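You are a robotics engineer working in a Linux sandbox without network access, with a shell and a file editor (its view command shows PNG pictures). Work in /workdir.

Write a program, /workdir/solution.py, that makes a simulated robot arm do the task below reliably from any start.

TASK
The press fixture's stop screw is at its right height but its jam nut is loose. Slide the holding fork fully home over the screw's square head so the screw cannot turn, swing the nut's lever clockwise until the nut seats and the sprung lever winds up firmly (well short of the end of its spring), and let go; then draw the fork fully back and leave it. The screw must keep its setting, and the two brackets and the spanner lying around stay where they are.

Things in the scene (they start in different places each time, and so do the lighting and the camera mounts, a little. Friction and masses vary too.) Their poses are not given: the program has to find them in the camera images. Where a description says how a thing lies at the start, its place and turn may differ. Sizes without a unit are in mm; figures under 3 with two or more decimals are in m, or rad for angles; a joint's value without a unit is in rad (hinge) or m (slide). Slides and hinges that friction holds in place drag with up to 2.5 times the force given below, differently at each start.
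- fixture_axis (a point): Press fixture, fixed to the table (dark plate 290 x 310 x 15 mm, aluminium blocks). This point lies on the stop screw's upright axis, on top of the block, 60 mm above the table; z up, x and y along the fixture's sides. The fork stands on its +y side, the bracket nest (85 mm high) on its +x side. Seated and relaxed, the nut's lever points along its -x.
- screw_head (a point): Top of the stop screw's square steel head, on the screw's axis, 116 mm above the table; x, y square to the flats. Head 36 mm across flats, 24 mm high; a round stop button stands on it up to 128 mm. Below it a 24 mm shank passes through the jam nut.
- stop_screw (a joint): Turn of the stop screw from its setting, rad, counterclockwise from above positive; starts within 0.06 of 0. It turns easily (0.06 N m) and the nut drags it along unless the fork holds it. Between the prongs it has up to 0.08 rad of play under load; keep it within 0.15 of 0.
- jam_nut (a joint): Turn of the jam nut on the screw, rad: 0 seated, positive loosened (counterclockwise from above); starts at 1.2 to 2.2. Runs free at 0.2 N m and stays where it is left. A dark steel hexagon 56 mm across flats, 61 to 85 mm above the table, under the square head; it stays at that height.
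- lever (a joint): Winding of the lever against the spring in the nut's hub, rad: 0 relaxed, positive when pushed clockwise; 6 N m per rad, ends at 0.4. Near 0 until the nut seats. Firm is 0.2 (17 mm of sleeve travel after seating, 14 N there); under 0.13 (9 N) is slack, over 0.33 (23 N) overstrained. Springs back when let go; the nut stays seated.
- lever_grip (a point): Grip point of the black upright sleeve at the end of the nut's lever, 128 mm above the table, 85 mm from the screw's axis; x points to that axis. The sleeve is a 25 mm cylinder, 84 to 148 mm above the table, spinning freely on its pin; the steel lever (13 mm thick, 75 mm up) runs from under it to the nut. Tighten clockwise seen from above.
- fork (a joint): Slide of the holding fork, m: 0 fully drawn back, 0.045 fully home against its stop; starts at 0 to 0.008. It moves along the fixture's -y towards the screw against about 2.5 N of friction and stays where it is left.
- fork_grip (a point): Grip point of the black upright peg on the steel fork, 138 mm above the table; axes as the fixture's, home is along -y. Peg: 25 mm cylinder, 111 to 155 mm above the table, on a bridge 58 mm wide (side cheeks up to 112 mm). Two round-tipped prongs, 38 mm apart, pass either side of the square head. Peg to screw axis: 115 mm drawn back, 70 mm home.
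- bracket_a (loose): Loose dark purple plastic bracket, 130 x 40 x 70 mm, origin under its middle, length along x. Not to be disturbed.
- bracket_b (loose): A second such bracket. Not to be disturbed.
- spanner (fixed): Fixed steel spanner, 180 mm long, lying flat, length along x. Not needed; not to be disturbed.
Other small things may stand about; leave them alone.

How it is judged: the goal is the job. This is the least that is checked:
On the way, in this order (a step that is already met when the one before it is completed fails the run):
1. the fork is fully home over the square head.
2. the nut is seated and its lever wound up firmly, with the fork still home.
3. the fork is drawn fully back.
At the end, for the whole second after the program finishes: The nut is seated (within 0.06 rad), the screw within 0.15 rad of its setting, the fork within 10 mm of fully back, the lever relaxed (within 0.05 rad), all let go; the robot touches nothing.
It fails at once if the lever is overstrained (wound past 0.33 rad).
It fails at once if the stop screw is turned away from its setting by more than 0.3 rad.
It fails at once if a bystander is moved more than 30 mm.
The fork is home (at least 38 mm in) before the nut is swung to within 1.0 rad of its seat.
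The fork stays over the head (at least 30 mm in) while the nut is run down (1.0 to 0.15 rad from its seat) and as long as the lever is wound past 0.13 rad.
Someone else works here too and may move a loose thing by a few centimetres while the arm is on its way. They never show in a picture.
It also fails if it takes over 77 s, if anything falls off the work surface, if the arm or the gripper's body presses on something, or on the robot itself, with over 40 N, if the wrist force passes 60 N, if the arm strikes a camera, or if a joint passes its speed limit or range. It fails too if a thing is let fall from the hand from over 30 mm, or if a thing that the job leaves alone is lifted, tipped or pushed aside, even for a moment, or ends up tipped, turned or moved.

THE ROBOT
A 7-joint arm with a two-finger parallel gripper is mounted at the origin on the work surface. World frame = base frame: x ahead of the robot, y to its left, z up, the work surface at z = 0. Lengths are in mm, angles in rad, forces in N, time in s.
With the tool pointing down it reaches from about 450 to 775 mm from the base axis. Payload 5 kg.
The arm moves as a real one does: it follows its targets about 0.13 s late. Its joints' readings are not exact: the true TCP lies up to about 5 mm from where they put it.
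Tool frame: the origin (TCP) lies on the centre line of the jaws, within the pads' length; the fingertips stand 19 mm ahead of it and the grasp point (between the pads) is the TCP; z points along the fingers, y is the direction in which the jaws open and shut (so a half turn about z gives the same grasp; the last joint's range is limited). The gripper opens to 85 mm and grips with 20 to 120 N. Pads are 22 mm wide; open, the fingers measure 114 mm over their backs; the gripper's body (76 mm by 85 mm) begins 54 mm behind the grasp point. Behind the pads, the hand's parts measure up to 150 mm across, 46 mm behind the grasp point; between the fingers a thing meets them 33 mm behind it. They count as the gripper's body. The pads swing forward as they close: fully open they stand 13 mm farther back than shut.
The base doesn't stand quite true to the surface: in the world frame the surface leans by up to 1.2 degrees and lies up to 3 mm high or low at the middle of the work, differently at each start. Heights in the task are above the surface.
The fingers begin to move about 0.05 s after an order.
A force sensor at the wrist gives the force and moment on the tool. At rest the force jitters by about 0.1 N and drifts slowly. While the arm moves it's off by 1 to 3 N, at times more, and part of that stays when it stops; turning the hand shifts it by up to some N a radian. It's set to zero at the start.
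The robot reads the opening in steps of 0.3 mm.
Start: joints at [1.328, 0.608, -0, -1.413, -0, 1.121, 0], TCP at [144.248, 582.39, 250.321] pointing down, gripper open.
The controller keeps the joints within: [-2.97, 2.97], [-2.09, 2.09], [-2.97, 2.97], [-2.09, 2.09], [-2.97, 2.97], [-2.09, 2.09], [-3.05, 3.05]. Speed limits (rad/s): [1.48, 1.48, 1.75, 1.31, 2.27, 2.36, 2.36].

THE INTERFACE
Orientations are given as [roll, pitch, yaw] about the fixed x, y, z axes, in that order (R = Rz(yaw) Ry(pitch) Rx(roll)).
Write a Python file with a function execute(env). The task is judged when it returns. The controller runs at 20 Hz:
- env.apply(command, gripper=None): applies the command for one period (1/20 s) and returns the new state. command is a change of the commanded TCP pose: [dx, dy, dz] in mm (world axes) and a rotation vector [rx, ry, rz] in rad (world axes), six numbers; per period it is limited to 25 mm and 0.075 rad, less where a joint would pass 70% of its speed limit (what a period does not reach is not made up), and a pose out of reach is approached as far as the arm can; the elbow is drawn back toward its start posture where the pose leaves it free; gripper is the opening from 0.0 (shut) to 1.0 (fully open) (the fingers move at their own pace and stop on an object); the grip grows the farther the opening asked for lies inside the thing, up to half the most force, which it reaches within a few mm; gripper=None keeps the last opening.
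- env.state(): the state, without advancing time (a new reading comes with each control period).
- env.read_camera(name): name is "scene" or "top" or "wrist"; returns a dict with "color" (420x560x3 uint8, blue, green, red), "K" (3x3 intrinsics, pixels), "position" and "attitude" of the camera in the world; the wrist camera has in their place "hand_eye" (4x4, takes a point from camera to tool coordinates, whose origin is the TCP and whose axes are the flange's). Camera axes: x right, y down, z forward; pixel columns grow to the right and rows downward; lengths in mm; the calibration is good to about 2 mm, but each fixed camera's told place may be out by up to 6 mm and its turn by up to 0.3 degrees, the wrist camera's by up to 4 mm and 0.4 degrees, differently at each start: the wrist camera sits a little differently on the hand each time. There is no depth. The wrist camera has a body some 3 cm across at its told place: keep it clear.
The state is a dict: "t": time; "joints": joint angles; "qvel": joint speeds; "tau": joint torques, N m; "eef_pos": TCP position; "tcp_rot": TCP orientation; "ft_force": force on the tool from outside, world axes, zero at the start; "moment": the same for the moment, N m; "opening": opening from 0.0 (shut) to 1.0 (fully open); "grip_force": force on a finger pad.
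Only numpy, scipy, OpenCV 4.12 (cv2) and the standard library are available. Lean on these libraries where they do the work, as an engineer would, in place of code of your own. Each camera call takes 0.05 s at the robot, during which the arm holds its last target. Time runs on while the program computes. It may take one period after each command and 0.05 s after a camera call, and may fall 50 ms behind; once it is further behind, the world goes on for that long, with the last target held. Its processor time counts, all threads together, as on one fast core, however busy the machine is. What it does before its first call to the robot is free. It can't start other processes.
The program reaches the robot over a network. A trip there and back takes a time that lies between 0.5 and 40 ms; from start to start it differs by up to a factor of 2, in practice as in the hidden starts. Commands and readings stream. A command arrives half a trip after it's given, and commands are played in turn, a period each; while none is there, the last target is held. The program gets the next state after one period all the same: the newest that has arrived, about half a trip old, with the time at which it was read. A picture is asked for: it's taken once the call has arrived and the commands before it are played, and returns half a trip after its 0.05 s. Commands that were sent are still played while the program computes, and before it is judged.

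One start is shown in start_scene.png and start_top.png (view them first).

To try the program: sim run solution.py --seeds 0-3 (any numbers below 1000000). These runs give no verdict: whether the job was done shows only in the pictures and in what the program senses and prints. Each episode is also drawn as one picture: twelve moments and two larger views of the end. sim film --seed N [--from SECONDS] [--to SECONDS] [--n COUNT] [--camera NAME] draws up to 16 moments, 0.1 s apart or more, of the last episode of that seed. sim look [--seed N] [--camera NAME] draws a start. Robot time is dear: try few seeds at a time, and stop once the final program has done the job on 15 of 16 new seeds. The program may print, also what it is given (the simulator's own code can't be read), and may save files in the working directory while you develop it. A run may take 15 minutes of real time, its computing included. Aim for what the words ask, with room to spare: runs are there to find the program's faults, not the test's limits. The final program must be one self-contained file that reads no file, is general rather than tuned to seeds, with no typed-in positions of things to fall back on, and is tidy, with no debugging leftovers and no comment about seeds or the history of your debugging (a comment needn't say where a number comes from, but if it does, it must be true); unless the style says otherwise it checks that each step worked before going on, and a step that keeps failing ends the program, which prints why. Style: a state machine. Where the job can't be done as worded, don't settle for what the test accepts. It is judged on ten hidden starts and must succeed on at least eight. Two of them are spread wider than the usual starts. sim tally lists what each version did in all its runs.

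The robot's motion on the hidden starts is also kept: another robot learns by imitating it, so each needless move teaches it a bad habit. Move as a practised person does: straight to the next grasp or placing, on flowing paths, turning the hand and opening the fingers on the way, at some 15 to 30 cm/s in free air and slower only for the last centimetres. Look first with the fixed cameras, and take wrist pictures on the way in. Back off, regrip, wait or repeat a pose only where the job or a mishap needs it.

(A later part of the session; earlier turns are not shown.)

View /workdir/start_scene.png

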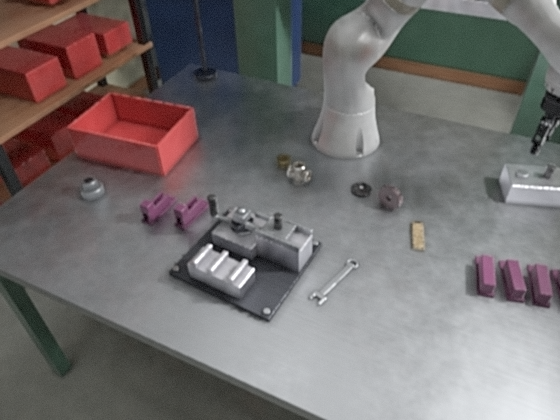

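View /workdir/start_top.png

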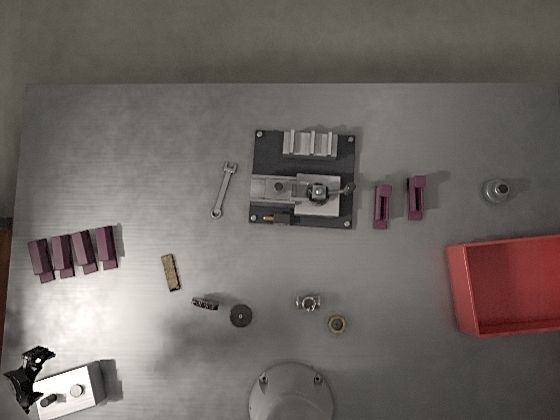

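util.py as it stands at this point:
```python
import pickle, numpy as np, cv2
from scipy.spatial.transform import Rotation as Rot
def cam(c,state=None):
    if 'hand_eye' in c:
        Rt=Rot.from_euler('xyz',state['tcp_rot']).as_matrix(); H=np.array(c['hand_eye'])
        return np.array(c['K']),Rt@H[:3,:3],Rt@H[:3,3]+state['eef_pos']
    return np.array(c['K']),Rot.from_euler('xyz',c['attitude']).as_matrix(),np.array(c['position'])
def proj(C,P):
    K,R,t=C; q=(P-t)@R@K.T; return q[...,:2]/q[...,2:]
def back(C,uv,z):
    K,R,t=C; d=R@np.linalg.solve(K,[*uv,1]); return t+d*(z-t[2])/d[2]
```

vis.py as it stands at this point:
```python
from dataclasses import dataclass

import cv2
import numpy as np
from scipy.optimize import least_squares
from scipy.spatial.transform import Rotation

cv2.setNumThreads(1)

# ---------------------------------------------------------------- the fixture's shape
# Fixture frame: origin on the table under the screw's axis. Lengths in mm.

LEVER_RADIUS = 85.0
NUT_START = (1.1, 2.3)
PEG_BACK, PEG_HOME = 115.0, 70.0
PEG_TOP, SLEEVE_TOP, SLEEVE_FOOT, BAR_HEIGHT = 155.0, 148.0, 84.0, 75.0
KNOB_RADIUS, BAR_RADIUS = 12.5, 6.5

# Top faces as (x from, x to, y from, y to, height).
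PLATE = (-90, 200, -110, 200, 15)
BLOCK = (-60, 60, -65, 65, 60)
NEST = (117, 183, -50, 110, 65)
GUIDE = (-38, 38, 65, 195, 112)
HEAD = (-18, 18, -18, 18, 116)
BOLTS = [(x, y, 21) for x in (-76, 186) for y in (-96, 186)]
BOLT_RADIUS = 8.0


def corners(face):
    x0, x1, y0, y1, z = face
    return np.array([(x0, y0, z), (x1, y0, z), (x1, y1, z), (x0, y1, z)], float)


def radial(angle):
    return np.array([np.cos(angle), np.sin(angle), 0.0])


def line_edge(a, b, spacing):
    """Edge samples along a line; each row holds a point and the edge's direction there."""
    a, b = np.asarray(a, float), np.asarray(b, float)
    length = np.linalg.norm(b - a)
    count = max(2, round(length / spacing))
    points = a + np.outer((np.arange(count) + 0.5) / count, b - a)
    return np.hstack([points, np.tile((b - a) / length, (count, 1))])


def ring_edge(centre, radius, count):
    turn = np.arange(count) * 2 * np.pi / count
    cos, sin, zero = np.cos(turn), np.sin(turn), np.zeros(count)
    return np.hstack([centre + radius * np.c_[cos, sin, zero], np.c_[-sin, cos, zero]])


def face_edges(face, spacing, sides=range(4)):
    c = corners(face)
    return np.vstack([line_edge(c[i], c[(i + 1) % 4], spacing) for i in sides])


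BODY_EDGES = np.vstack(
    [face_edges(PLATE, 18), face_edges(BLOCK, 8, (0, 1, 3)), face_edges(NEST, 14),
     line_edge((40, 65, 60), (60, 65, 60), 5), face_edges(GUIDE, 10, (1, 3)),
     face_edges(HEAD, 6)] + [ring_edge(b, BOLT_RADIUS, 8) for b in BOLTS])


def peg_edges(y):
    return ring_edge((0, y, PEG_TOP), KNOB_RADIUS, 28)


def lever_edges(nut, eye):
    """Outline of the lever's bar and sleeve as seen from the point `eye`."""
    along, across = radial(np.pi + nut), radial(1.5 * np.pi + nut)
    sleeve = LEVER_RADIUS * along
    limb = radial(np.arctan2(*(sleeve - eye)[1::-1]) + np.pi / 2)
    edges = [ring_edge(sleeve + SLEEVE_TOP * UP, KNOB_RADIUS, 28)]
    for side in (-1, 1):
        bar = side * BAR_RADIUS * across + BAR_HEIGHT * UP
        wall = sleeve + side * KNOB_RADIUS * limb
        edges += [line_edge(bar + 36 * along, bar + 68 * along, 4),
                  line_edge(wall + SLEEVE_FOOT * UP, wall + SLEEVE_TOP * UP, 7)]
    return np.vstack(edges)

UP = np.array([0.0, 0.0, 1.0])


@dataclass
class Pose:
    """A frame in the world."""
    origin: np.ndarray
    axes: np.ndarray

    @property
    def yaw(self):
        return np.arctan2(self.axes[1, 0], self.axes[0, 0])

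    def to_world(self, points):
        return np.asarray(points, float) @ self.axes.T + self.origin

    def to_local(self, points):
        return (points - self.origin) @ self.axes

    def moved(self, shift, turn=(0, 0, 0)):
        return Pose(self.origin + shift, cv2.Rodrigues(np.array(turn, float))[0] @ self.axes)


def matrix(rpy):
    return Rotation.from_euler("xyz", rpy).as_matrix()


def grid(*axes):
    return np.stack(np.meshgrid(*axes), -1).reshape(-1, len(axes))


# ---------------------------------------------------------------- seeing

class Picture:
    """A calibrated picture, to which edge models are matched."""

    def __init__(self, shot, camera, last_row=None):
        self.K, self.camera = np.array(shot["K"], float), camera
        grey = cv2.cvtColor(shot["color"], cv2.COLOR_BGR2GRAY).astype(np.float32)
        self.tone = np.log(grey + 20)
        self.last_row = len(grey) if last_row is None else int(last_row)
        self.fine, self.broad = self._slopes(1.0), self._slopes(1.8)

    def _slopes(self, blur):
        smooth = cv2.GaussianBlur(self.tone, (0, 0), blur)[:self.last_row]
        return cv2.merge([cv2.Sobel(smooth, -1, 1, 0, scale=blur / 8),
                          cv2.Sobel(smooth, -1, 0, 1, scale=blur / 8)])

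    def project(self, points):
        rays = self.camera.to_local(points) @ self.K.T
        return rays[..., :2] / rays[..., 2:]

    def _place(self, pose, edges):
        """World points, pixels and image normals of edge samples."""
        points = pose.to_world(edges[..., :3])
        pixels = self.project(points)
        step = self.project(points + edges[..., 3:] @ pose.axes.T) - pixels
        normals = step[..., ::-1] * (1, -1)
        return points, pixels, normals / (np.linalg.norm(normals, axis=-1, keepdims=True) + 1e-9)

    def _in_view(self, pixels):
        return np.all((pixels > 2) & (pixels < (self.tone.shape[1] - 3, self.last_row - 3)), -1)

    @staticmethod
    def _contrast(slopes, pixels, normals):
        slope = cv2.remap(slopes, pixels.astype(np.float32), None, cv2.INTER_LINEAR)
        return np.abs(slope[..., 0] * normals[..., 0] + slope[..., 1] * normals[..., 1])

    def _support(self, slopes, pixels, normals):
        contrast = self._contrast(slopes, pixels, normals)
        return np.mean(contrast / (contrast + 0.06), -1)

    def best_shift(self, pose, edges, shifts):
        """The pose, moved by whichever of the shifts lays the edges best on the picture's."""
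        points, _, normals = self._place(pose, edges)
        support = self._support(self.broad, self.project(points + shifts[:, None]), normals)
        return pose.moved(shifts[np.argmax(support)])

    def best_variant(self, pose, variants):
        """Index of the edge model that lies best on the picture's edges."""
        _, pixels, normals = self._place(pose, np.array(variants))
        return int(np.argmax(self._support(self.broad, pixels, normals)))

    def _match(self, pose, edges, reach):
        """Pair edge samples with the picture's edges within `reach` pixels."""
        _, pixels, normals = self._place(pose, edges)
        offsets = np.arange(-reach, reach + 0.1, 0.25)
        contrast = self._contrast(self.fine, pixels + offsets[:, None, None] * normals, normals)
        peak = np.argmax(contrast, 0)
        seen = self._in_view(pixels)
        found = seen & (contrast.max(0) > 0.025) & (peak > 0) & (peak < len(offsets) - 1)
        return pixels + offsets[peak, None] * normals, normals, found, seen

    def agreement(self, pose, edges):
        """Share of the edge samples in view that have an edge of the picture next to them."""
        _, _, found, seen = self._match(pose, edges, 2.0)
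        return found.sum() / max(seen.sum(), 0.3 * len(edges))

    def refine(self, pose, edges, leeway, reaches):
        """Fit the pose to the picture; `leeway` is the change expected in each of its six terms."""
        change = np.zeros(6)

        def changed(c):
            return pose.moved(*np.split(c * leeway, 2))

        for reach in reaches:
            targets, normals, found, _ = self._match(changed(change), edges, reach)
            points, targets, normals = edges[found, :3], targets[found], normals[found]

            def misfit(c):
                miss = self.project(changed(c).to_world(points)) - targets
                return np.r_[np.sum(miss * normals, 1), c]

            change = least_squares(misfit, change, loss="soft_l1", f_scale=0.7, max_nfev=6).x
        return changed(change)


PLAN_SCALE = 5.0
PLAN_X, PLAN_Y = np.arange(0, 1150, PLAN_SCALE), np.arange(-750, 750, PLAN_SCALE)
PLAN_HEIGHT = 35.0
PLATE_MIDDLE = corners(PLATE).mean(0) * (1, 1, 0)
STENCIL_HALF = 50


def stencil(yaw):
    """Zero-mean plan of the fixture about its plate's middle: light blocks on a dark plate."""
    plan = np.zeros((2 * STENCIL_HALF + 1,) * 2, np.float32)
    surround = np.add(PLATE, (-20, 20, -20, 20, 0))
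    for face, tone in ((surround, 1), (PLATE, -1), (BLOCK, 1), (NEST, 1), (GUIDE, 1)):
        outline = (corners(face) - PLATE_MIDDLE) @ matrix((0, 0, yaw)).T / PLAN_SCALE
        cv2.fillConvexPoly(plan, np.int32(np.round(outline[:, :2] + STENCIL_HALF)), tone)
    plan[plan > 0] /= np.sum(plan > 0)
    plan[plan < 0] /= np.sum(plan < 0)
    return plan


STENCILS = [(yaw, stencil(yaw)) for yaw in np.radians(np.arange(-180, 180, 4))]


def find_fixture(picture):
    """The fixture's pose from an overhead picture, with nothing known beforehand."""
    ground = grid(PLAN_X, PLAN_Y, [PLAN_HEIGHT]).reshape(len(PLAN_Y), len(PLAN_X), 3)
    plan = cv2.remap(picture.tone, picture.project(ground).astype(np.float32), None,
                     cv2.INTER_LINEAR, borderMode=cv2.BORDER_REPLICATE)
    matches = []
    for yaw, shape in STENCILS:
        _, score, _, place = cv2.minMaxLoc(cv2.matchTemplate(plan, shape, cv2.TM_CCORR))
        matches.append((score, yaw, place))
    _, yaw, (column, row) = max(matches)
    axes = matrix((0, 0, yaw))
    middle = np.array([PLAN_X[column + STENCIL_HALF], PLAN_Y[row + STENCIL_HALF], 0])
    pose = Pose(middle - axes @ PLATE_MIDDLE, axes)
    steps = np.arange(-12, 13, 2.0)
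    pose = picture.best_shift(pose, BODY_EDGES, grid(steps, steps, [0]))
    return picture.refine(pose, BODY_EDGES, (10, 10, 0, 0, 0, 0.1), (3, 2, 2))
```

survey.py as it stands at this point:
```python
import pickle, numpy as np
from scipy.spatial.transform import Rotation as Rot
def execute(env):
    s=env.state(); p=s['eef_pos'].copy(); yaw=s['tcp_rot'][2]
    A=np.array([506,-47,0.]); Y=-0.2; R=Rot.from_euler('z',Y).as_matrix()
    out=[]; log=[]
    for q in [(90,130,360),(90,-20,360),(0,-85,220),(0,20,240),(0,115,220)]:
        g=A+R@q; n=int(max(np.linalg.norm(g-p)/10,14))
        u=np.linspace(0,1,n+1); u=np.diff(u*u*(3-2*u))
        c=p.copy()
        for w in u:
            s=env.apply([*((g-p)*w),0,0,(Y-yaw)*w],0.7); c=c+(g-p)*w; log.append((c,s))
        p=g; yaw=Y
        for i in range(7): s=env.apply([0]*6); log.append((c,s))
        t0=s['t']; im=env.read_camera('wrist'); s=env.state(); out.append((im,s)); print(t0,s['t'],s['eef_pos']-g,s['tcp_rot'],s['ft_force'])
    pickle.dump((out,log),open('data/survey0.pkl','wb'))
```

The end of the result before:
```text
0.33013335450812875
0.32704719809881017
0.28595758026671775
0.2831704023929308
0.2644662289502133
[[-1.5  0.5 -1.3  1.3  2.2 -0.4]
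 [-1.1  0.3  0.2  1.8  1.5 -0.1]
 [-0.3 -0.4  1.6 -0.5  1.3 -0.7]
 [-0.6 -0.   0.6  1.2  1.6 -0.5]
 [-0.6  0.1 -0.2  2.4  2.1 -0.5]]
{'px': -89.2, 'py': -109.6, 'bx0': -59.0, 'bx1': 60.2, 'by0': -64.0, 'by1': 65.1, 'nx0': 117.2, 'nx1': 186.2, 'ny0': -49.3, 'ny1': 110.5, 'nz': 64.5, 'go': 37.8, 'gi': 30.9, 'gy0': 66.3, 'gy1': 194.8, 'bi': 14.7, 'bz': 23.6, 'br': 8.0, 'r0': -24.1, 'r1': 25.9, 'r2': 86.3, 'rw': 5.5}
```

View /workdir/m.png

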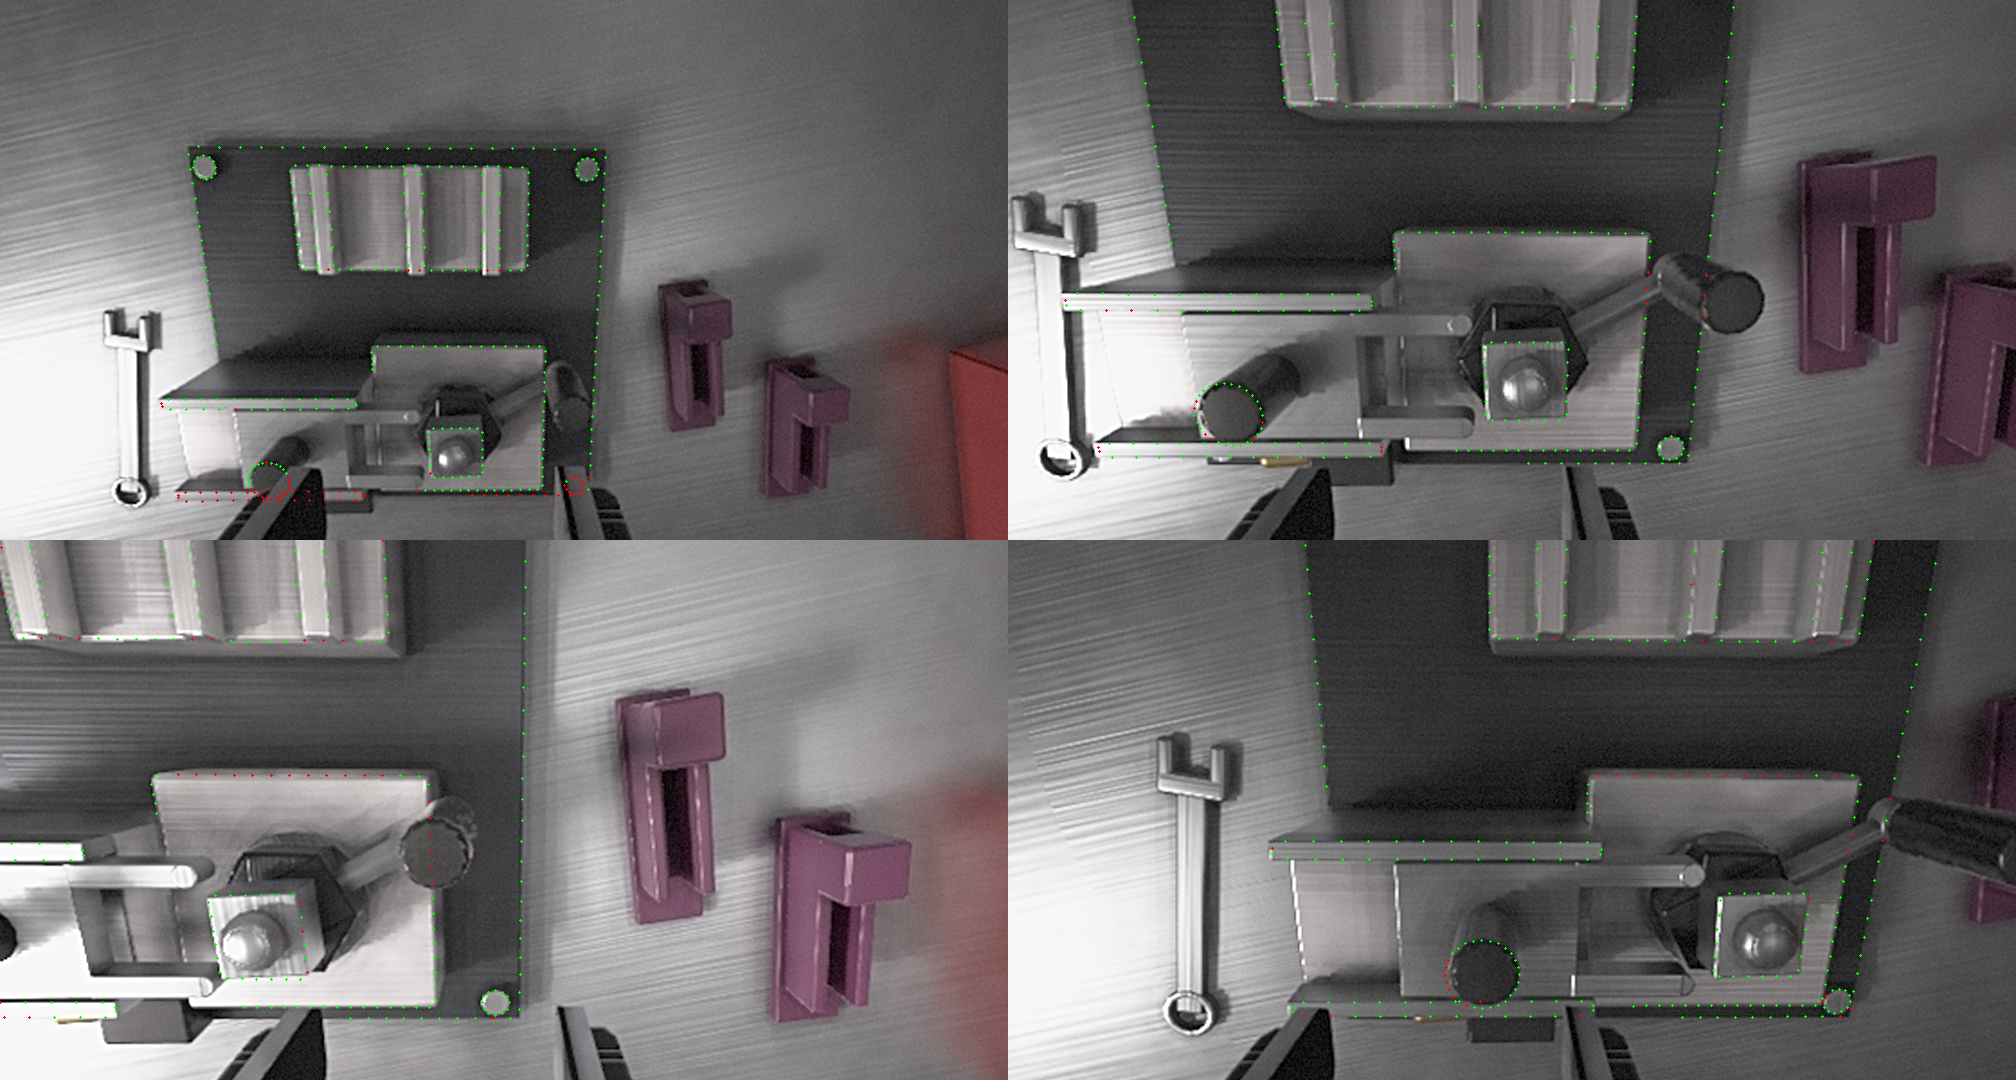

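```bash
cd /workdir; cat > solution.py <<'E'
"""Tighten the jam nut of a press fixture's stop screw while the holding fork keeps the screw still.

The fixture is found by matching a model of its edges, first in the top camera and then in wrist
pictures taken on the way in. The jaws stay in line with the fork's slide throughout, so a pad's
face does the pushing both at the fork's stops and when the lever is wound up; the sleeve spins on
its pin, so the hand need not turn with the lever. Units: mm, rad, N, s.
"""
from collections import Counter
from dataclasses import dataclass
from enum import Enum, auto

import cv2
import numpy as np
from scipy.interpolate import BSpline, make_interp_spline
from scipy.optimize import least_squares
from scipy.spatial.transform import Rotation

cv2.setNumThreads(1)

# The fixture, in its own frame: the origin lies on the table under the screw's axis.
# Top faces are (x from, x to, y from, y to, height).
PLATE = (-89.5, 200.5, -110, 200, 15)
BLOCK = (-59.5, 60, -64.5, 65, 60)
NEST = (117, 186, -49.5, 110.5, 65)
RIBS = [(117, 186, y - 5.5, y + 5.5, 85) for y in (-34, 26, 86)]
GUIDE = (-38, 38, 66, 195, 112)
CHEEKS = [(31, 38, 66, 195, 112), (-38, -31, 66, 195, 112)]
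HEAD = (-18, 18, -18, 18, 116)
BOLTS = [(-75, -95, 23), (186, -95, 23), (186, 185, 23)]
BOLT_RADIUS, KNOB_RADIUS, BAR_RADIUS = 8.0, 12.5, 6.5
PEG_BACK, PEG_HOME, PEG_TOP = 115.0, 70.0, 155.0
LEVER_RADIUS, BAR_HEIGHT, SLEEVE_FOOT, SLEEVE_TOP = 85.0, 75.0, 84.0, 148.0
LEVER_RATE = 6000.0 / LEVER_RADIUS  # N at the sleeve per rad of winding

# The robot.
PERIOD = 0.05
SHOULDER = np.array([0.0, 0.0, 360.0])
UPPER_ARM, FOREARM, HAND = 420.0, 400.0, 280.0
ELBOW_RANGE, ELBOW_SPEED = (0.55, 2.02), 0.75
JAW_SPAN = 85.0
FINGERTIP_EDGE = (11.0, 0.0, 15.0)  # tool frame, on the wrist camera's side

# How the job is done.
PEG_GRIP, SLEEVE_GRIP, CROSSING_HEIGHT, LOOK_HEIGHT = 143.0, 131.0, 200.0, 240.0
LOOK_LEAD = 70.0  # the first wrist picture is taken this far short of the peg
JAWS_OPEN, JAWS_SHUT = 58.0, 21.0
CRUISE_SPEED, LOOK_SPEED, SWING_SPEED, SLIDE_SPEED, CREEP_SPEED = 280.0, 150.0, 110.0, 70.0, 12.0
ACCELERATION, TURN_SPEED = 600.0, 1.0
COMPLIANCE = 0.015  # mm given way per period and N
BUMP_FORCE, STOP_FORCE, JAM_FORCE = 15.0, 11.0, 35.0
FIRM_WINDING = 0.21
SWING_END = (-0.28, -0.16)  # the swing ends between these lever angles, whatever the force says
MIN_AGREEMENT = 0.65
MAX_FAILURES = 3

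UP = np.array([0.0, 0.0, 1.0])


# ---------------------------------------------------------------- geometry

@dataclass
class Pose:
    """A frame in the world."""
    origin: np.ndarray
    axes: np.ndarray

    @property
    def yaw(self):
        return np.arctan2(self.axes[1, 0], self.axes[0, 0])

    def to_world(self, points):
        return np.asarray(points, float) @ self.axes.T + self.origin

    def to_local(self, points):
        return (points - self.origin) @ self.axes

    def moved(self, shift, turn=(0, 0, 0)):
        return Pose(self.origin + shift, cv2.Rodrigues(np.array(turn, float))[0] @ self.axes)


def matrix(rpy):
    return Rotation.from_euler("xyz", rpy).as_matrix()


def unit(vectors):
    return vectors / (np.linalg.norm(vectors, axis=-1, keepdims=True) + 1e-9)


def radial(angle):
    return np.array([np.cos(angle), np.sin(angle), 0.0])


def grid(*axes):
    return np.stack(np.meshgrid(*axes), -1).reshape(-1, len(axes))


def sleeve_point(angle, height):
    """A point on the sleeve's axis, with the lever `angle` counterclockwise of its seat."""
    return height * UP - LEVER_RADIUS * radial(angle)


# ---------------------------------------------------------------- edge models
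# Each row of a model holds a point on an edge and the edge's direction there.

def corners(face):
    x0, x1, y0, y1, z = face
    return np.array([(x0, y0, z), (x1, y0, z), (x1, y1, z), (x0, y1, z)], float)


def line_edge(a, b, spacing):
    span = np.subtract(b, a)
    count = max(2, round(np.linalg.norm(span) / spacing))
    points = a + np.outer((np.arange(count) + 0.5) / count, span)
    return np.hstack([points, np.tile(unit(span), (count, 1))])


def ring_edge(centre, radius, count):
    turn = np.arange(count) * 2 * np.pi / count
    cos, sin, zero = np.cos(turn), np.sin(turn), np.zeros(count)
    return np.hstack([centre + radius * np.c_[cos, sin, zero], np.c_[-sin, cos, zero]])


def face_edges(face, spacing, sides=range(4)):
    c = corners(face)
    return np.vstack([line_edge(c[i], c[(i + 1) % 4], spacing) for i in sides])


def knob_edges(top, height, eye):
    """Outline of the peg or the sleeve, seen from the point `eye`."""
    limb = KNOB_RADIUS * unit(np.array([top[1] - eye[1], eye[0] - top[0], 0]))
    walls = [line_edge(rim, rim - height * UP, height / 8) for rim in (top + limb, top - limb)]
    return np.vstack([ring_edge(top, KNOB_RADIUS, 28), *walls])


def peg_edges(y, eye):
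    return knob_edges(np.array([0, y, PEG_TOP]), PEG_TOP - GUIDE[4], eye)


def lever_edges(angle, eye):
    along, across = -radial(angle), BAR_RADIUS * radial(angle + np.pi / 2)
    bar = [line_edge(side + 36 * along, side + 68 * along, 4)
           for side in (BAR_HEIGHT * UP + across, BAR_HEIGHT * UP - across)]
    sleeve = knob_edges(sleeve_point(angle, SLEEVE_TOP), SLEEVE_TOP - SLEEVE_FOOT, eye)
    return np.vstack([sleeve, *bar])


def body_edges():
    """The fixture's fixed edges, without the low ones that the fork's guide tends to hide."""
    edges = np.vstack([face_edges(PLATE, 16), face_edges(BLOCK, 8), face_edges(NEST, 12),
                       face_edges(HEAD, 6),
                       *(face_edges(rib, 16, (0, 2)) for rib in RIBS),
                       *(face_edges(cheek, 14) for cheek in CHEEKS),
                       *(ring_edge(bolt, BOLT_RADIUS, 10) for bolt in BOLTS)])
    x, y, z = edges[:, :3].T
    return edges[(x > GUIDE[1]) | (y < 50) | (z >= GUIDE[4])]


BODY_EDGES = body_edges()


# ---------------------------------------------------------------- seeing

class Picture:
    """A calibrated picture, to which edge models are matched; rows past `last_row` are ignored."""

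    def __init__(self, shot, camera, last_row=None):
        self.K, self.camera = np.array(shot["K"], float), camera
        grey = cv2.cvtColor(shot["color"][:last_row], cv2.COLOR_BGR2GRAY)
        self.tone = np.log(grey.astype(np.float32) + 20)
        self.fine, self.broad = self._slopes(1.0), self._slopes(2.0)

    def _slopes(self, blur):
        smooth = cv2.GaussianBlur(self.tone, (0, 0), blur)
        return cv2.merge([cv2.Sobel(smooth, -1, 1, 0, scale=blur / 8),
                          cv2.Sobel(smooth, -1, 0, 1, scale=blur / 8)])

    def project(self, points):
        rays = self.camera.to_local(points) @ self.K.T
        return rays[..., :2] / rays[..., 2:]

    def _place(self, pose, edges):
        """Pixels and image normals of edge samples."""
        points = pose.to_world(edges[..., :3])
        pixels = self.project(points)
        step = self.project(points + edges[..., 3:] @ pose.axes.T) - pixels
        return pixels, unit(step[..., ::-1] * (1, -1))

    def _in_view(self, pixels):
        return np.all((pixels > 2) & (pixels < np.subtract(self.tone.shape[::-1], 3)), -1)

    @staticmethod
    def _contrast(slopes, pixels, normals):
        slope = cv2.remap(slopes, np.float32(pixels), None, cv2.INTER_LINEAR) * np.float32(normals)
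        return np.abs(slope[..., 0] + slope[..., 1])

    def _support(self, slopes, pixels, normals):
        contrast = self._contrast(slopes, pixels, normals)
        return np.mean(contrast / (contrast + 0.06), -1)

    def _match(self, pose, edges, reach):
        """Pair edge samples with the picture's edges within `reach` pixels."""
        pixels, normals = self._place(pose, edges)
        offsets = np.arange(-reach, reach + 0.1, 0.25)
        contrast = self._contrast(self.fine, pixels + offsets[:, None, None] * normals, normals)
        miss = offsets[np.argmax(contrast, 0)]
        seen = self._in_view(pixels)
        found = seen & (contrast.max(0) > 0.025) & (np.abs(miss) < reach)
        return pixels + miss[:, None] * normals, normals, found, seen

    def agreement(self, pose, edges):
        """Share of the edge samples in view that have an edge of the picture next to them."""
        _, _, found, seen = self._match(pose, edges, 2)
        return found.sum() / max(seen.sum(), 0.3 * len(edges))

    def best_shift(self, pose, shifts):
        """The pose, moved by whichever shift lays the fixture best on the picture's edges."""
        pixels, normals = self._place(pose, BODY_EDGES)
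        used = np.flatnonzero(self._in_view(pixels))[::2]
        if not len(used):
            return pose
        rays = np.float32(self.camera.to_local(pose.to_world(BODY_EDGES[used, :3])) @ self.K.T)
        moves = np.float32(shifts @ self.camera.axes @ self.K.T)
        u, v, depth = (np.add.outer(moves[:, i], rays[:, i]) for i in range(3))
        support = self._support(self.broad, cv2.merge([u / depth, v / depth]), normals[used])
        return pose.moved(shifts[np.argmax(support)])

    def refine(self, pose, leeway):
        """Fit the fixture's pose; `leeway` is the change expected in its place and its turn."""
        def changed(change):
            return pose.moved(change[:3] * leeway[:3], change[3:] * leeway[3:])

        def misfit(change, points, targets, normals):
            miss = self.project(changed(change).to_world(points)) - targets
            return np.concatenate([np.sum(miss * normals, 1), change])

        best = np.zeros(6)
        for reach in (4, 3, 2):
            targets, normals, found, _ = self._match(changed(best), BODY_EDGES, reach)
            best = least_squares(misfit, best, loss="soft_l1", f_scale=0.7, max_nfev=6,
                                 args=(BODY_EDGES[found, :3], targets[found], normals[found])).x
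        return changed(best)

    def read_joint(self, pose, model, values):
        """The value at which a moving part's edge model fits best, and its agreement there."""
        eye = pose.to_local(self.camera.origin)
        variants = np.array([model(value, eye) for value in values])
        placed = self._place(pose, variants)
        best = np.argmax(self._support(self.broad, *placed) + self._support(self.fine, *placed))
        return values[best], self.agreement(pose, variants[best])


PEG_PLACES = np.arange(PEG_HOME - 3, PEG_BACK + 3, 1.0)
LEVER_ANGLES = np.arange(1.1, 2.3, 0.015)
TOP_SHIFTS = grid(np.arange(-12, 13, 2.0), np.arange(-12, 13, 2.0), [0])
WIDE_SHIFTS = grid(np.arange(-22, 23, 2.0), np.arange(-22, 23, 2.0), np.arange(-15, 16, 3.0))
NEAR_SHIFTS = grid(np.arange(-9, 10, 1.5), np.arange(-12, 13, 1.5), np.arange(-8, 9, 2.0))

PLAN_SCALE, PLAN_HEIGHT, STENCIL_HALF = 5.0, 35.0, 50
PLAN_X, PLAN_Y = np.arange(0, 1150, PLAN_SCALE), np.arange(-750, 750, PLAN_SCALE)
PLATE_MIDDLE = corners(PLATE).mean(0) * (1, 1, 0)


def stencil(yaw):
    """Zero-mean plan of the fixture about its plate's middle: light blocks on a dark plate."""
    plan = np.zeros((2 * STENCIL_HALF + 1,) * 2, np.float32)
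    surround = np.add(PLATE, (-20, 20, -20, 20, 0))
    for face, tone in ((surround, 1), (PLATE, -1), (BLOCK, 1), (NEST, 1), (GUIDE, 1)):
        outline = (corners(face) - PLATE_MIDDLE) @ matrix((0, 0, yaw)).T / PLAN_SCALE
        cv2.fillConvexPoly(plan, np.int32(np.round(outline[:, :2] + STENCIL_HALF)), tone)
    plan[plan > 0] /= np.sum(plan > 0)
    plan[plan < 0] /= np.sum(plan < 0)
    return plan


STENCILS = [(yaw, stencil(yaw)) for yaw in np.radians(np.arange(-180, 180, 4))]


def find_fixture(picture):
    """The fixture's pose from an overhead picture, with nothing known beforehand."""
    ground = grid(PLAN_X, PLAN_Y, [PLAN_HEIGHT]).reshape(len(PLAN_Y), len(PLAN_X), 3)
    plan = cv2.remap(picture.tone, np.float32(picture.project(ground)), None, cv2.INTER_LINEAR,
                     borderMode=cv2.BORDER_REPLICATE)
    matches = []
    for yaw, shape in STENCILS:
        _, score, _, place = cv2.minMaxLoc(cv2.matchTemplate(plan, shape, cv2.TM_CCORR))
        matches.append((score, yaw, place))
    poses = []
    for _, yaw, (column, row) in sorted(matches)[-3:]:
        axes = matrix((0, 0, yaw))
        middle = np.array([PLAN_X[column + STENCIL_HALF], PLAN_Y[row + STENCIL_HALF], 0])
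        pose = picture.best_shift(Pose(middle - axes @ PLATE_MIDDLE, axes), TOP_SHIFTS)
        poses.append(picture.refine(pose, (10, 10, 0, 0, 0, 0.1)))
    return max(poses, key=lambda pose: picture.agreement(pose, BODY_EDGES))


# ---------------------------------------------------------------- moving

class StepFailed(Exception):
    """A step did not have its effect."""


def elbow_bend(tcp, attitude):
    reach = np.sum((tcp - HAND * attitude[:, 2] - SHOULDER) ** 2, -1)
    cosine = (reach - UPPER_ARM ** 2 - FOREARM ** 2) / (2 * UPPER_ARM * FOREARM)
    return np.arccos(np.clip(cosine, -1, 1))


def working_attitude(fixture):
    """Hand down, jaws along the slide, leaning no more than the elbow needs for the whole job."""
    stations = fixture.to_world(
        [(0, PEG_BACK, CROSSING_HEIGHT), sleeve_point(LEVER_ANGLES[-1], CROSSING_HEIGHT)]
        + [sleeve_point(a, SLEEVE_GRIP) for a in np.linspace(SWING_END[0], LEVER_ANGLES[-1], 12)])

    def overreach(attitude):
        bend = elbow_bend(stations, attitude)
        return np.abs(bend - np.clip(bend, *ELBOW_RANGE)).max()

    leans = np.radians(sorted(range(-12, 23), key=abs))
    return min((matrix((np.pi, lean, fixture.yaw)) for lean in leans), key=overreach)


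def rounded_path(points):
    """Dense samples of a smooth curve that runs along a polyline and cuts its corners."""
    degree = min(2, len(points) - 1)
    knots = np.r_[[0] * degree, np.linspace(0, 1, len(points) - degree + 1), [1] * degree]
    return BSpline(knots, np.array(points), degree)(np.linspace(0, 1, 200))


def pace(path, attitude, top_speed, first_speed, last_speed):
    """One point of the path per period, within the limits of speed, acceleration and elbow."""
    steps = np.linalg.norm(np.diff(path, axis=0), axis=1) + 1e-6
    run = np.r_[0, np.cumsum(steps)]
    curvature = np.linalg.norm(np.gradient(np.gradient(path, run, axis=0), run, axis=0), axis=1)
    elbow_rate = np.abs(np.gradient(elbow_bend(path, attitude), run))
    limit = np.minimum(np.sqrt(ACCELERATION / (curvature + 1e-9)), ELBOW_SPEED / (elbow_rate + 1e-9))
    limit = np.minimum(limit, top_speed)
    limit[[0, -1]] = first_speed, last_speed
    speed = np.sqrt(np.min(limit ** 2 + 2 * ACCELERATION * np.abs(run - run[:, None]), 1))
    times = np.r_[0, np.cumsum(2 * steps / (speed[1:] + speed[:-1]))]
    ticks = np.linspace(0, times[-1], int(np.ceil(times[-1] / PERIOD)) + 1)[1:]
    return make_interp_spline(times, path, k=1)(ticks)


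class Arm:
    """The robot, with a record of the pose and opening it has been told to take."""

    def __init__(self, env):
        self.env = env
        self.state = env.state()
        self.target, self.attitude = self.position, matrix(self.state["tcp_rot"])
        self.velocity = np.zeros(3)
        self.force_zero = np.zeros(3)
        self.jaws = JAW_SPAN

    @property
    def position(self):
        return np.array(self.state["eef_pos"], float)

    @property
    def force(self):
        return self.state["ft_force"] - self.force_zero

    @property
    def gap(self):
        return self.state["opening"] * JAW_SPAN

    def step(self, shift=(0, 0, 0), turn=(0, 0, 0)):
        self.state = self.env.apply([*shift, *turn], self.jaws / JAW_SPAN)
        self.target = self.target + shift
        self.attitude = Rotation.from_rotvec(turn).as_matrix() @ self.attitude
        self.velocity = np.divide(shift, PERIOD)

    def step_guided(self, shift, direction):
        """Step along a guided part's `direction` of travel, giving way to forces across it."""
        across = self.force - (self.force @ direction) * direction
        if np.linalg.norm(across) > JAM_FORCE:
            raise StepFailed("the part in the hand binds sideways")
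        self.step(shift + COMPLIANCE * across)

    def glide(self, waypoints, attitude=None, last_speed=0.0, guarded=True):
        """Move through free air, rounding the waypoints and turning the hand on the way."""
        attitude = self.attitude if attitude is None else attitude
        turn = Rotation.from_matrix(attitude @ self.attitude.T).as_rotvec()
        path = rounded_path([self.target, *waypoints])
        length = np.linalg.norm(np.diff(path, axis=0), axis=1).sum() + 1e-3
        top_speed = min(CRUISE_SPEED, TURN_SPEED * length / (1.5 * np.linalg.norm(turn) + 1e-9))
        points = pace(path, attitude, top_speed, np.linalg.norm(self.velocity), last_speed)
        progress = np.linspace(0, 1, len(points) + 1)
        for point, share in zip(points, np.diff(progress ** 2 * (3 - 2 * progress))):
            self.step(point - self.target, share * turn)
            if guarded and np.linalg.norm(self.force) > BUMP_FORCE:
                self.step(self.position - self.target)
                raise StepFailed("the hand bumped into something")

    def settle(self):
        """Come to rest in free air and take the pose reached as the one commanded."""
        for _ in range(7):
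            self.step()
        self.target, self.attitude = self.position, matrix(self.state["tcp_rot"])

    def grip(self, name):
        """Close on the peg or the sleeve, letting it centre the hand."""
        self.jaws = JAWS_SHUT
        free_readings = [self.state["ft_force"]]
        for _ in range(40):
            gap = self.gap
            if gap > 2 * KNOB_RADIUS + 14:
                free_readings.append(self.state["ft_force"])
                self.force_zero = np.mean(free_readings[-2:], 0)
            self.step(COMPLIANCE * self.force)
            if self.state["grip_force"] > 10 and abs(self.gap - gap) < 0.5:
                break
        if abs(self.gap - 2 * KNOB_RADIUS) > 3 or self.state["grip_force"] <= 10:
            raise StepFailed(f"the jaws missed the {name} (gap {self.gap:.0f} mm)")

    def release(self, ease=(0, 0, 0)):
        """Open the jaws until they are clear of the part, easing off by `ease` meanwhile."""
        self.jaws = JAWS_OPEN
        goal = self.target + ease
        for _ in range(30):
            self.step(0.3 * (goal - self.target))
            if self.gap > 2 * KNOB_RADIUS + 14 and np.linalg.norm(self.force) < 5:
                return
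        raise StepFailed("the fingers did not come free")

    def top_picture(self):
        shot = self.env.read_camera("top")
        return Picture(shot, Pose(np.array(shot["position"]), matrix(shot["attitude"])))

    def wrist_picture(self):
        """A picture of what lies beyond the fingertips; the arm need not be at rest."""
        before = self.state
        shot = self.env.read_camera("wrist")
        after = self.state = self.env.state()
        share = 1 - PERIOD / max(after["t"] - before["t"], PERIOD)
        attitudes = Rotation.from_euler("xyz", [before["tcp_rot"], after["tcp_rot"]])
        tool = Pose((1 - share) * np.array(before["eef_pos"]) + share * self.position,
                    attitudes.mean([1 - share, share]).as_matrix())
        hand_eye = np.array(shot["hand_eye"])
        mount = Pose(hand_eye[:3, 3], hand_eye[:3, :3])
        fingertip = shot["K"] @ mount.to_local(FINGERTIP_EDGE)
        camera = Pose(tool.to_world(mount.origin), tool.axes @ mount.axes)
        return Picture(shot, camera, int(fingertip[1] / fingertip[2]) + 15)


# ---------------------------------------------------------------- the job

class State(Enum):
    FIND_FIXTURE = auto()
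    APPROACH = auto()
    TAKE_FORK = auto()
    PUSH_FORK_HOME = auto()
    CROSS_TO_LEVER = auto()
    TAKE_LEVER = auto()
    TIGHTEN_NUT = auto()
    RETURN_TO_FORK = auto()
    DRAW_FORK_BACK = auto()
    LEAVE = auto()
    DONE = auto()


class Job:
    """The state machine: each state is run by the method of its name, which returns the next."""

    def __init__(self, env):
        self.arm = Arm(env)
        self.fixture = None
        self.peg_place = None
        self.lever_angle = None
        self.lever_angles = LEVER_ANGLES  # where the lever is looked for
        self.fork_home = False
        self.nut_tight = False

    def run(self):
        state, failures = State.FIND_FIXTURE, Counter()
        while state is not State.DONE:
            try:
                state = getattr(self, state.name.lower())()
            except StepFailed as reason:
                failures[state] += 1
                print(f"{state.name} failed: {reason}")
                if state is not State.FIND_FIXTURE:
                    self.back_off()
                if failures[state] == MAX_FAILURES:
                    print(f"Giving up: {state.name} failed {MAX_FAILURES} times.")
                    return
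                state = self.resumption(state)
        print("Done: the nut is tight and the fork is drawn back.")

    def back_off(self):
        """After a mishap: let go and rise to where the wrist camera can look again."""
        self.arm.jaws = JAWS_OPEN
        self.arm.settle()
        rise = max(LOOK_HEIGHT - self.local_position()[2], 5.0)
        self.arm.glide([self.arm.target + rise * UP], guarded=False)
        self.arm.settle()
        self.arm.force_zero = np.array(self.arm.state["ft_force"])

    def resumption(self, failed):
        if failed in (State.FIND_FIXTURE, State.APPROACH):
            return failed
        return State.TAKE_LEVER if self.fork_home and not self.nut_tight else State.TAKE_FORK

    # States

    def find_fixture(self):
        picture = self.arm.top_picture()
        self.fixture = find_fixture(picture)
        if picture.agreement(self.fixture, BODY_EDGES) < MIN_AGREEMENT:
            raise StepFailed("the top camera does not show the fixture")
        self.lever_angle, _ = picture.read_joint(self.fixture, lever_edges, self.lever_angles)
        return State.APPROACH

    def approach(self):
        over_peg = self.fixture.to_world((0, PEG_BACK, LOOK_HEIGHT))
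        self.arm.jaws = JAWS_OPEN
        self.arm.glide([over_peg + LOOK_LEAD * unit(self.arm.target - over_peg)],
                       working_attitude(self.fixture), LOOK_SPEED)
        return State.TAKE_FORK

    def take_fork(self):
        picture, self.fixture = self.look(WIDE_SHIFTS)
        self.peg_place, agreement = picture.read_joint(self.fixture, peg_edges, PEG_PLACES)
        if agreement < 0.4:
            raise StepFailed("the wrist camera does not show the fork's peg")
        self.arm.glide(self.way_down((0, self.peg_place, PEG_GRIP), LOOK_HEIGHT - 5))
        self.arm.grip("peg")
        return State.DRAW_FORK_BACK if self.nut_tight else State.PUSH_FORK_HOME

    def push_fork_home(self):
        stop = self.slide_fork(PEG_HOME, -1)
        # The stop tells where the fixture is along the slide better than the camera does.
        self.fixture = self.fixture.moved((stop - PEG_HOME) * self.fixture.axes[:, 1])
        self.fork_home = True
        return State.CROSS_TO_LEVER

    def cross_to_lever(self):
        over_sleeve = self.fixture.to_world(sleeve_point(self.lever_angle, CROSSING_HEIGHT))
        way = self.way_up()
        self.arm.glide([*way, way[-1] + 0.4 * (over_sleeve - way[-1])], last_speed=LOOK_SPEED)
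        return State.TAKE_LEVER

    def take_lever(self):
        picture, seen = self.look(NEAR_SHIFTS)
        self.peg_place, agreement = picture.read_joint(seen, peg_edges, PEG_PLACES)
        if agreement > MIN_AGREEMENT and self.peg_place > PEG_HOME + 4:
            self.fork_home = False
            raise StepFailed(f"the fork is {self.peg_place - PEG_HOME:.0f} mm short of home")
        self.lever_angle, agreement = picture.read_joint(seen, lever_edges, self.lever_angles)
        if agreement < 0.4:
            raise StepFailed("the wrist camera does not show the lever")
        self.arm.glide(self.way_down(sleeve_point(self.lever_angle, SLEEVE_GRIP)))
        self.arm.grip("sleeve")
        return State.TIGHTEN_NUT

    def tighten_nut(self):
        arm, axes = self.arm, self.fixture.axes
        start = self.hand_angle()
        commanded, speed, periods_held = start, 0.0, 0
        for _ in range(160):
            angle = self.hand_angle()
            self.lever_angles = angle + np.arange(-0.3, 0.5, 0.015)
            clockwise = axes @ radial(angle + np.pi / 2)
            winding = -(arm.force @ clockwise) / LEVER_RATE
            if winding > 0.28:
                arm.step(arm.position - arm.target - 5 * clockwise)
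                raise StepFailed(f"the lever is too hard to push, {angle:.2f} rad from its seat")
            goal = np.clip(angle + winding - FIRM_WINDING, *SWING_END)
            left = LEVER_RADIUS * (commanded - goal)
            speed = np.clip(6 * left, 0, min(SWING_SPEED, speed + ACCELERATION * PERIOD / 2))
            following = commanded - speed * PERIOD / LEVER_RADIUS
            arm.step_guided(axes @ (sleeve_point(following, 0) - sleeve_point(commanded, 0)), clockwise)
            commanded = following
            periods_held += left < 1.0
            if periods_held == 6:
                break
        if angle > -0.1 or abs(winding - FIRM_WINDING) > 0.05:
            raise StepFailed(f"the lever is wound {winding:.2f} rad, {angle:.2f} rad from its seat")
        arm.release(-0.8 * winding * LEVER_RADIUS * clockwise)
        self.nut_tight = True
        return State.RETURN_TO_FORK

    def return_to_fork(self):
        self.arm.glide([*self.way_up(), *self.way_down((0, PEG_HOME, PEG_GRIP))])
        self.arm.grip("peg")
        return State.DRAW_FORK_BACK

    def draw_fork_back(self):
        self.slide_fork(PEG_BACK, +1)
        return State.LEAVE

    def leave(self):
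        self.arm.glide(self.way_up()[-1:])
        return State.DONE

    # Shared parts of the states

    def local_position(self):
        return self.fixture.to_local(self.arm.position)

    def hand_angle(self):
        """The hand's angle about the screw, counted from where the seated lever points."""
        x, y, _ = self.local_position()
        return np.arctan2(-y, -x)

    def way_up(self):
        x, y, z = self.fixture.to_local(self.arm.target)
        return self.way_down((x, y, z))[-2::-1]

    def way_down(self, grasp, height=CROSSING_HEIGHT):
        """Waypoints from above a grasp down to it, upright where the fingers pass the knob."""
        x, y, z = grasp
        return list(self.fixture.to_world([(x, y, height), (x, y, z + 10), (x, y, z)]))

    def look(self, shifts):
        """A wrist picture and the fixture's pose in it."""
        picture = self.arm.wrist_picture()
        seen = picture.refine(picture.best_shift(self.fixture, shifts), (5, 5, 5, 0.005, 0.005, 0.01))
        if picture.agreement(seen, BODY_EDGES) < MIN_AGREEMENT:
            raise StepFailed("the wrist camera does not show the fixture where it should be")
        return picture, seen

    def slide_fork(self, end, sense):
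        """Slide the held fork to its stop near `end` and let go; returns where the stop was felt."""
        arm, direction = self.arm, sense * self.fixture.axes[:, 1]
        speed = 0.0
        for _ in range(120):
            place, resistance = self.local_position()[1], -(arm.force @ direction)
            short = sense * (end - place)
            if resistance > STOP_FORCE and short < 7:
                arm.release(arm.position - arm.target)
                return place
            if resistance > JAM_FORCE or short < -9:
                break
            left = sense * (end - self.fixture.to_local(arm.target)[1])
            speed = min(SLIDE_SPEED, speed + ACCELERATION * PERIOD / 2, max(CREEP_SPEED, 7 * (left - 3)))
            arm.step_guided(speed * PERIOD * direction, direction)
        arm.step(arm.position - arm.target)
        raise StepFailed(f"the fork ended {short:.0f} mm before its stop, against {resistance:.0f} N")


def execute(env):
    Job(env).run()
E
cat > devtail.py <<'E'

# ---- development wrapper
import pickle, time
_execute=execute
class Spy:
    def __init__(s,env): s.env=env; s.log=[]; s.shots=[]; s.tag=''
    def state(s): return s.env.state()
    def apply(s,c,g=None):
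        r=s.env.apply(c,g); s.log.append((s.tag,np.array(c),g,r)); return r
    def read_camera(s,n):
        b=s.env.state(); r=s.env.read_camera(n); s.shots.append((n,r,b,s.env.state())); return r
def execute(env):
    spy=Spy(env); job=Job(spy); marks=[]
    def wrap(n,f):
        def g():
            spy.tag=n; r=f(); marks.append((n,spy.state()['t'],job.fixture.origin,job.fixture.axes,getattr(job,'peg_place',0),job.lever_angle)); return r
        return g
    for st in State:
        if st is not State.DONE: setattr(job,st.name.lower(),wrap(st.name,getattr(job,st.name.lower())))
    if 'sabotage' in globals(): sabotage(job)
    try:
        job.run()
        spy.tag='END'
        for i in range(6): spy.apply([0]*6)
        spy.read_camera('wrist'); spy.read_camera('scene')
    finally:
        k=int(abs(spy.shots[0][1]['position'][0])*1e4); print('id',k)
        pickle.dump((spy.log,spy.shots,marks),open(f'data/r_{k}.pkl','wb'))
E
cat > t4.py <<'E'
from solution import *
import glob,pickle,time
from util import cam
for fn in sorted(glob.glob('data/g_*')):
    d=pickle.load(open(fn,'rb'))['top']; t=time.time()
    pic=Picture(d,Pose(np.array(d['position']),matrix(d['attitude']))); p=find_fixture(pic)
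    print(fn,p.origin.round(),round(np.degrees(p.yaw),1),round(pic.agreement(p,BODY_EDGES),2),np.round(pic.read_joint(p,lever_edges,LEVER_ANGLES),2),np.degrees(Rotation.from_matrix(working_attitude(p)).as_euler('xyz')).round(),round(time.time()-t,3))
    if '4150468' in fn: p0=p
o,l=pickle.load(open('data/survey0.pkl','rb')); rng=np.random.default_rng(0)
for c,s in o:
  for k in range(4):
    t=time.time()
    K,R,T=cam(c,s); pic=Picture(c,Pose(T,R),264)
    p=pic.refine(pic.best_shift(p0.moved(rng.uniform(-8,8,3),rng.uniform(-.012,.012,3)),WIDE_SHIFTS),(5,5,5,.005,.005,.01));t1=time.time()-t
    print(p.to_world((0,0,130)).round(1),np.degrees(Rotation.from_matrix(p.axes).as_euler('xyz')).round(2),round(pic.agreement(p,BODY_EDGES),2),np.round(pic.read_joint(p,peg_edges,PEG_PLACES),2),np.round(pic.read_joint(p,lever_edges,LEVER_ANGLES),2),round(t1,3),round(time.time()-t,3))
E
OMP_NUM_THREADS=1 python3 t4.py
```

```text
data/g_3822843.pkl [508.  78.   0.] -30.2 0.86 [1.52 0.93] [180.   2. -30.] 0.111
data/g_3942424.pkl [463. -27.   0.] -21.7 0.88 [1.37 0.77] [180.  12. -22.] 0.096
data/g_3965520.pkl [ 653. -135.    0.] -7.2 0.85 [1.28 0.85] [180.   0.  -7.] 0.092
data/g_4002772.pkl [659. 129.   0.] 10.1 0.78 [1.1  0.72] [180.   0.  10.] 0.092
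data/g_4041032.pkl [564.  -0.   0.] 3.0 0.88 [1.64 0.77] [180.   0.   3.] 0.088
data/g_4075276.pkl [550. 121.   0.] -21.2 0.92 [1.92 0.7 ] [180.   0. -21.] 0.089
data/g_4130132.pkl [609. -39.   0.] -19.7 0.89 [2.1 0.7] [180.   0. -20.] 0.089
data/g_4150468.pkl [505. -49.   0.] -12.3 0.87 [1.82 0.45] [180.   3. -12.] 0.09
data/g_4179563.pkl [515.  45.   0.] 42.4 0.84 [1.49 0.77] [180.   0.  42.] 0.09
data/g_4244518.pkl [633.  29.   0.] 2.6 0.91 [1.76 0.77] [180.   0.   3.] 0.092
data/g_4377881.pkl [481.  32.   0.] 0.4 0.87 [2.07 0.9 ] [180.   8.   0.] 0.09
data/g_4460989.pkl [676. 138.   0.] -0.2 0.86 [1.7  0.75] [180.   0.  -0.] 0.09
data/g_4511737.pkl [ 621. -130.    0.] -29.8 0.91 [1.7  0.85] [180.   0. -30.] 0.092
data/g_4520863.pkl [647. -47.   0.] -22.2 0.88 [2.22 0.85] [180.   0. -22.] 0.091
[498.1 -49.7 129.5] [  0.87  -0.37 -11.77] 0.96 [88.    0.65] [2.07 0.87] 0.038 0.052
[498.2 -49.8 129.7] [  0.91  -0.3  -11.78] 0.96 [88.    0.65] [2.07 0.83] 0.017 0.032
[498.2 -49.7 129.6] [  0.88  -0.33 -11.78] 0.96 [88.    0.65] [2.07 0.83] 0.018 0.032
[498.2 -49.7 129.6] [  0.89  -0.34 -11.77] 0.96 [88.    0.65] [2.07 0.85] 0.017 0.031
[498.8 -50.6 131.7] [  1.22  -0.03 -11.81] 0.95 [112.     0.85] [2.07 0.8 ] 0.017 0.032
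[498.8 -50.5 131.6] [  1.21  -0.04 -11.81] 0.95 [112.     0.85] [2.07 0.8 ] 0.017 0.03
[498.9 -50.5 131.7] [ 1.190e+00  1.000e-02 -1.181e+01] 0.95 [112.     0.85] [2.07 0.8 ] 0.017 0.031
[498.6 -50.5 131.2] [  1.21  -0.19 -11.81] 0.95 [112.     0.85] [2.07 0.8 ] 0.017 0.031
[500.4 -49.5 132.3] [  0.29   0.02 -11.94] 0.78 [68.    0.37] [2.04 0.68] 0.015 0.029
[500.4 -49.8 132.6] [  0.48  -0.17 -12.05] 0.79 [68.   0.4] [2.06 0.6 ] 0.017 0.03
[500.1 -49.4 132. ] [  0.29  -0.18 -11.97] 0.78 [68.   0.4] [2.04 0.67] 0.017 0.031
[499.5 -49.1 131.7] [  0.17  -0.34 -11.84] 0.78 [69.    0.28] [2.04 0.7 ] 0.015 0.028
[499.  -50.3 131.5] [  0.92  -0.31 -11.79] 0.92 [112.     0.82] [2.07 0.87] 0.017 0.031
[499.  -50.3 131.5] [  0.94  -0.32 -11.8 ] 0.91 [112.     0.82] [2.07 0.85] 0.017 0.031
[498.9 -50.3 131.5] [  0.96  -0.36 -11.82] 0.91 [112.     0.82] [2.07 0.85] 0.017 0.031
[499.  -50.3 131.5] [  0.94  -0.3  -11.8 ] 0.92 [112.     0.82] [2.07 0.87] 0.017 0.03
[499.1 -50.7 130.3] [  1.09  -0.33 -11.69] 0.86 [111.     0.73] [2.04 0.76] 0.016 0.029
[499.1 -50.6 130.4] [  1.07  -0.38 -11.68] 0.86 [111.     0.73] [2.04 0.76] 0.017 0.031
[499.1 -50.5 130.4] [  1.06  -0.33 -11.69] 0.86 [110.     0.59] [2.04 0.76] 0.016 0.03
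[503.9 -51.  130.3] [  0.77   1.8  -12.67] 0.71 [87.   0.5] [2.01 0.61] 0.018 0.032
```

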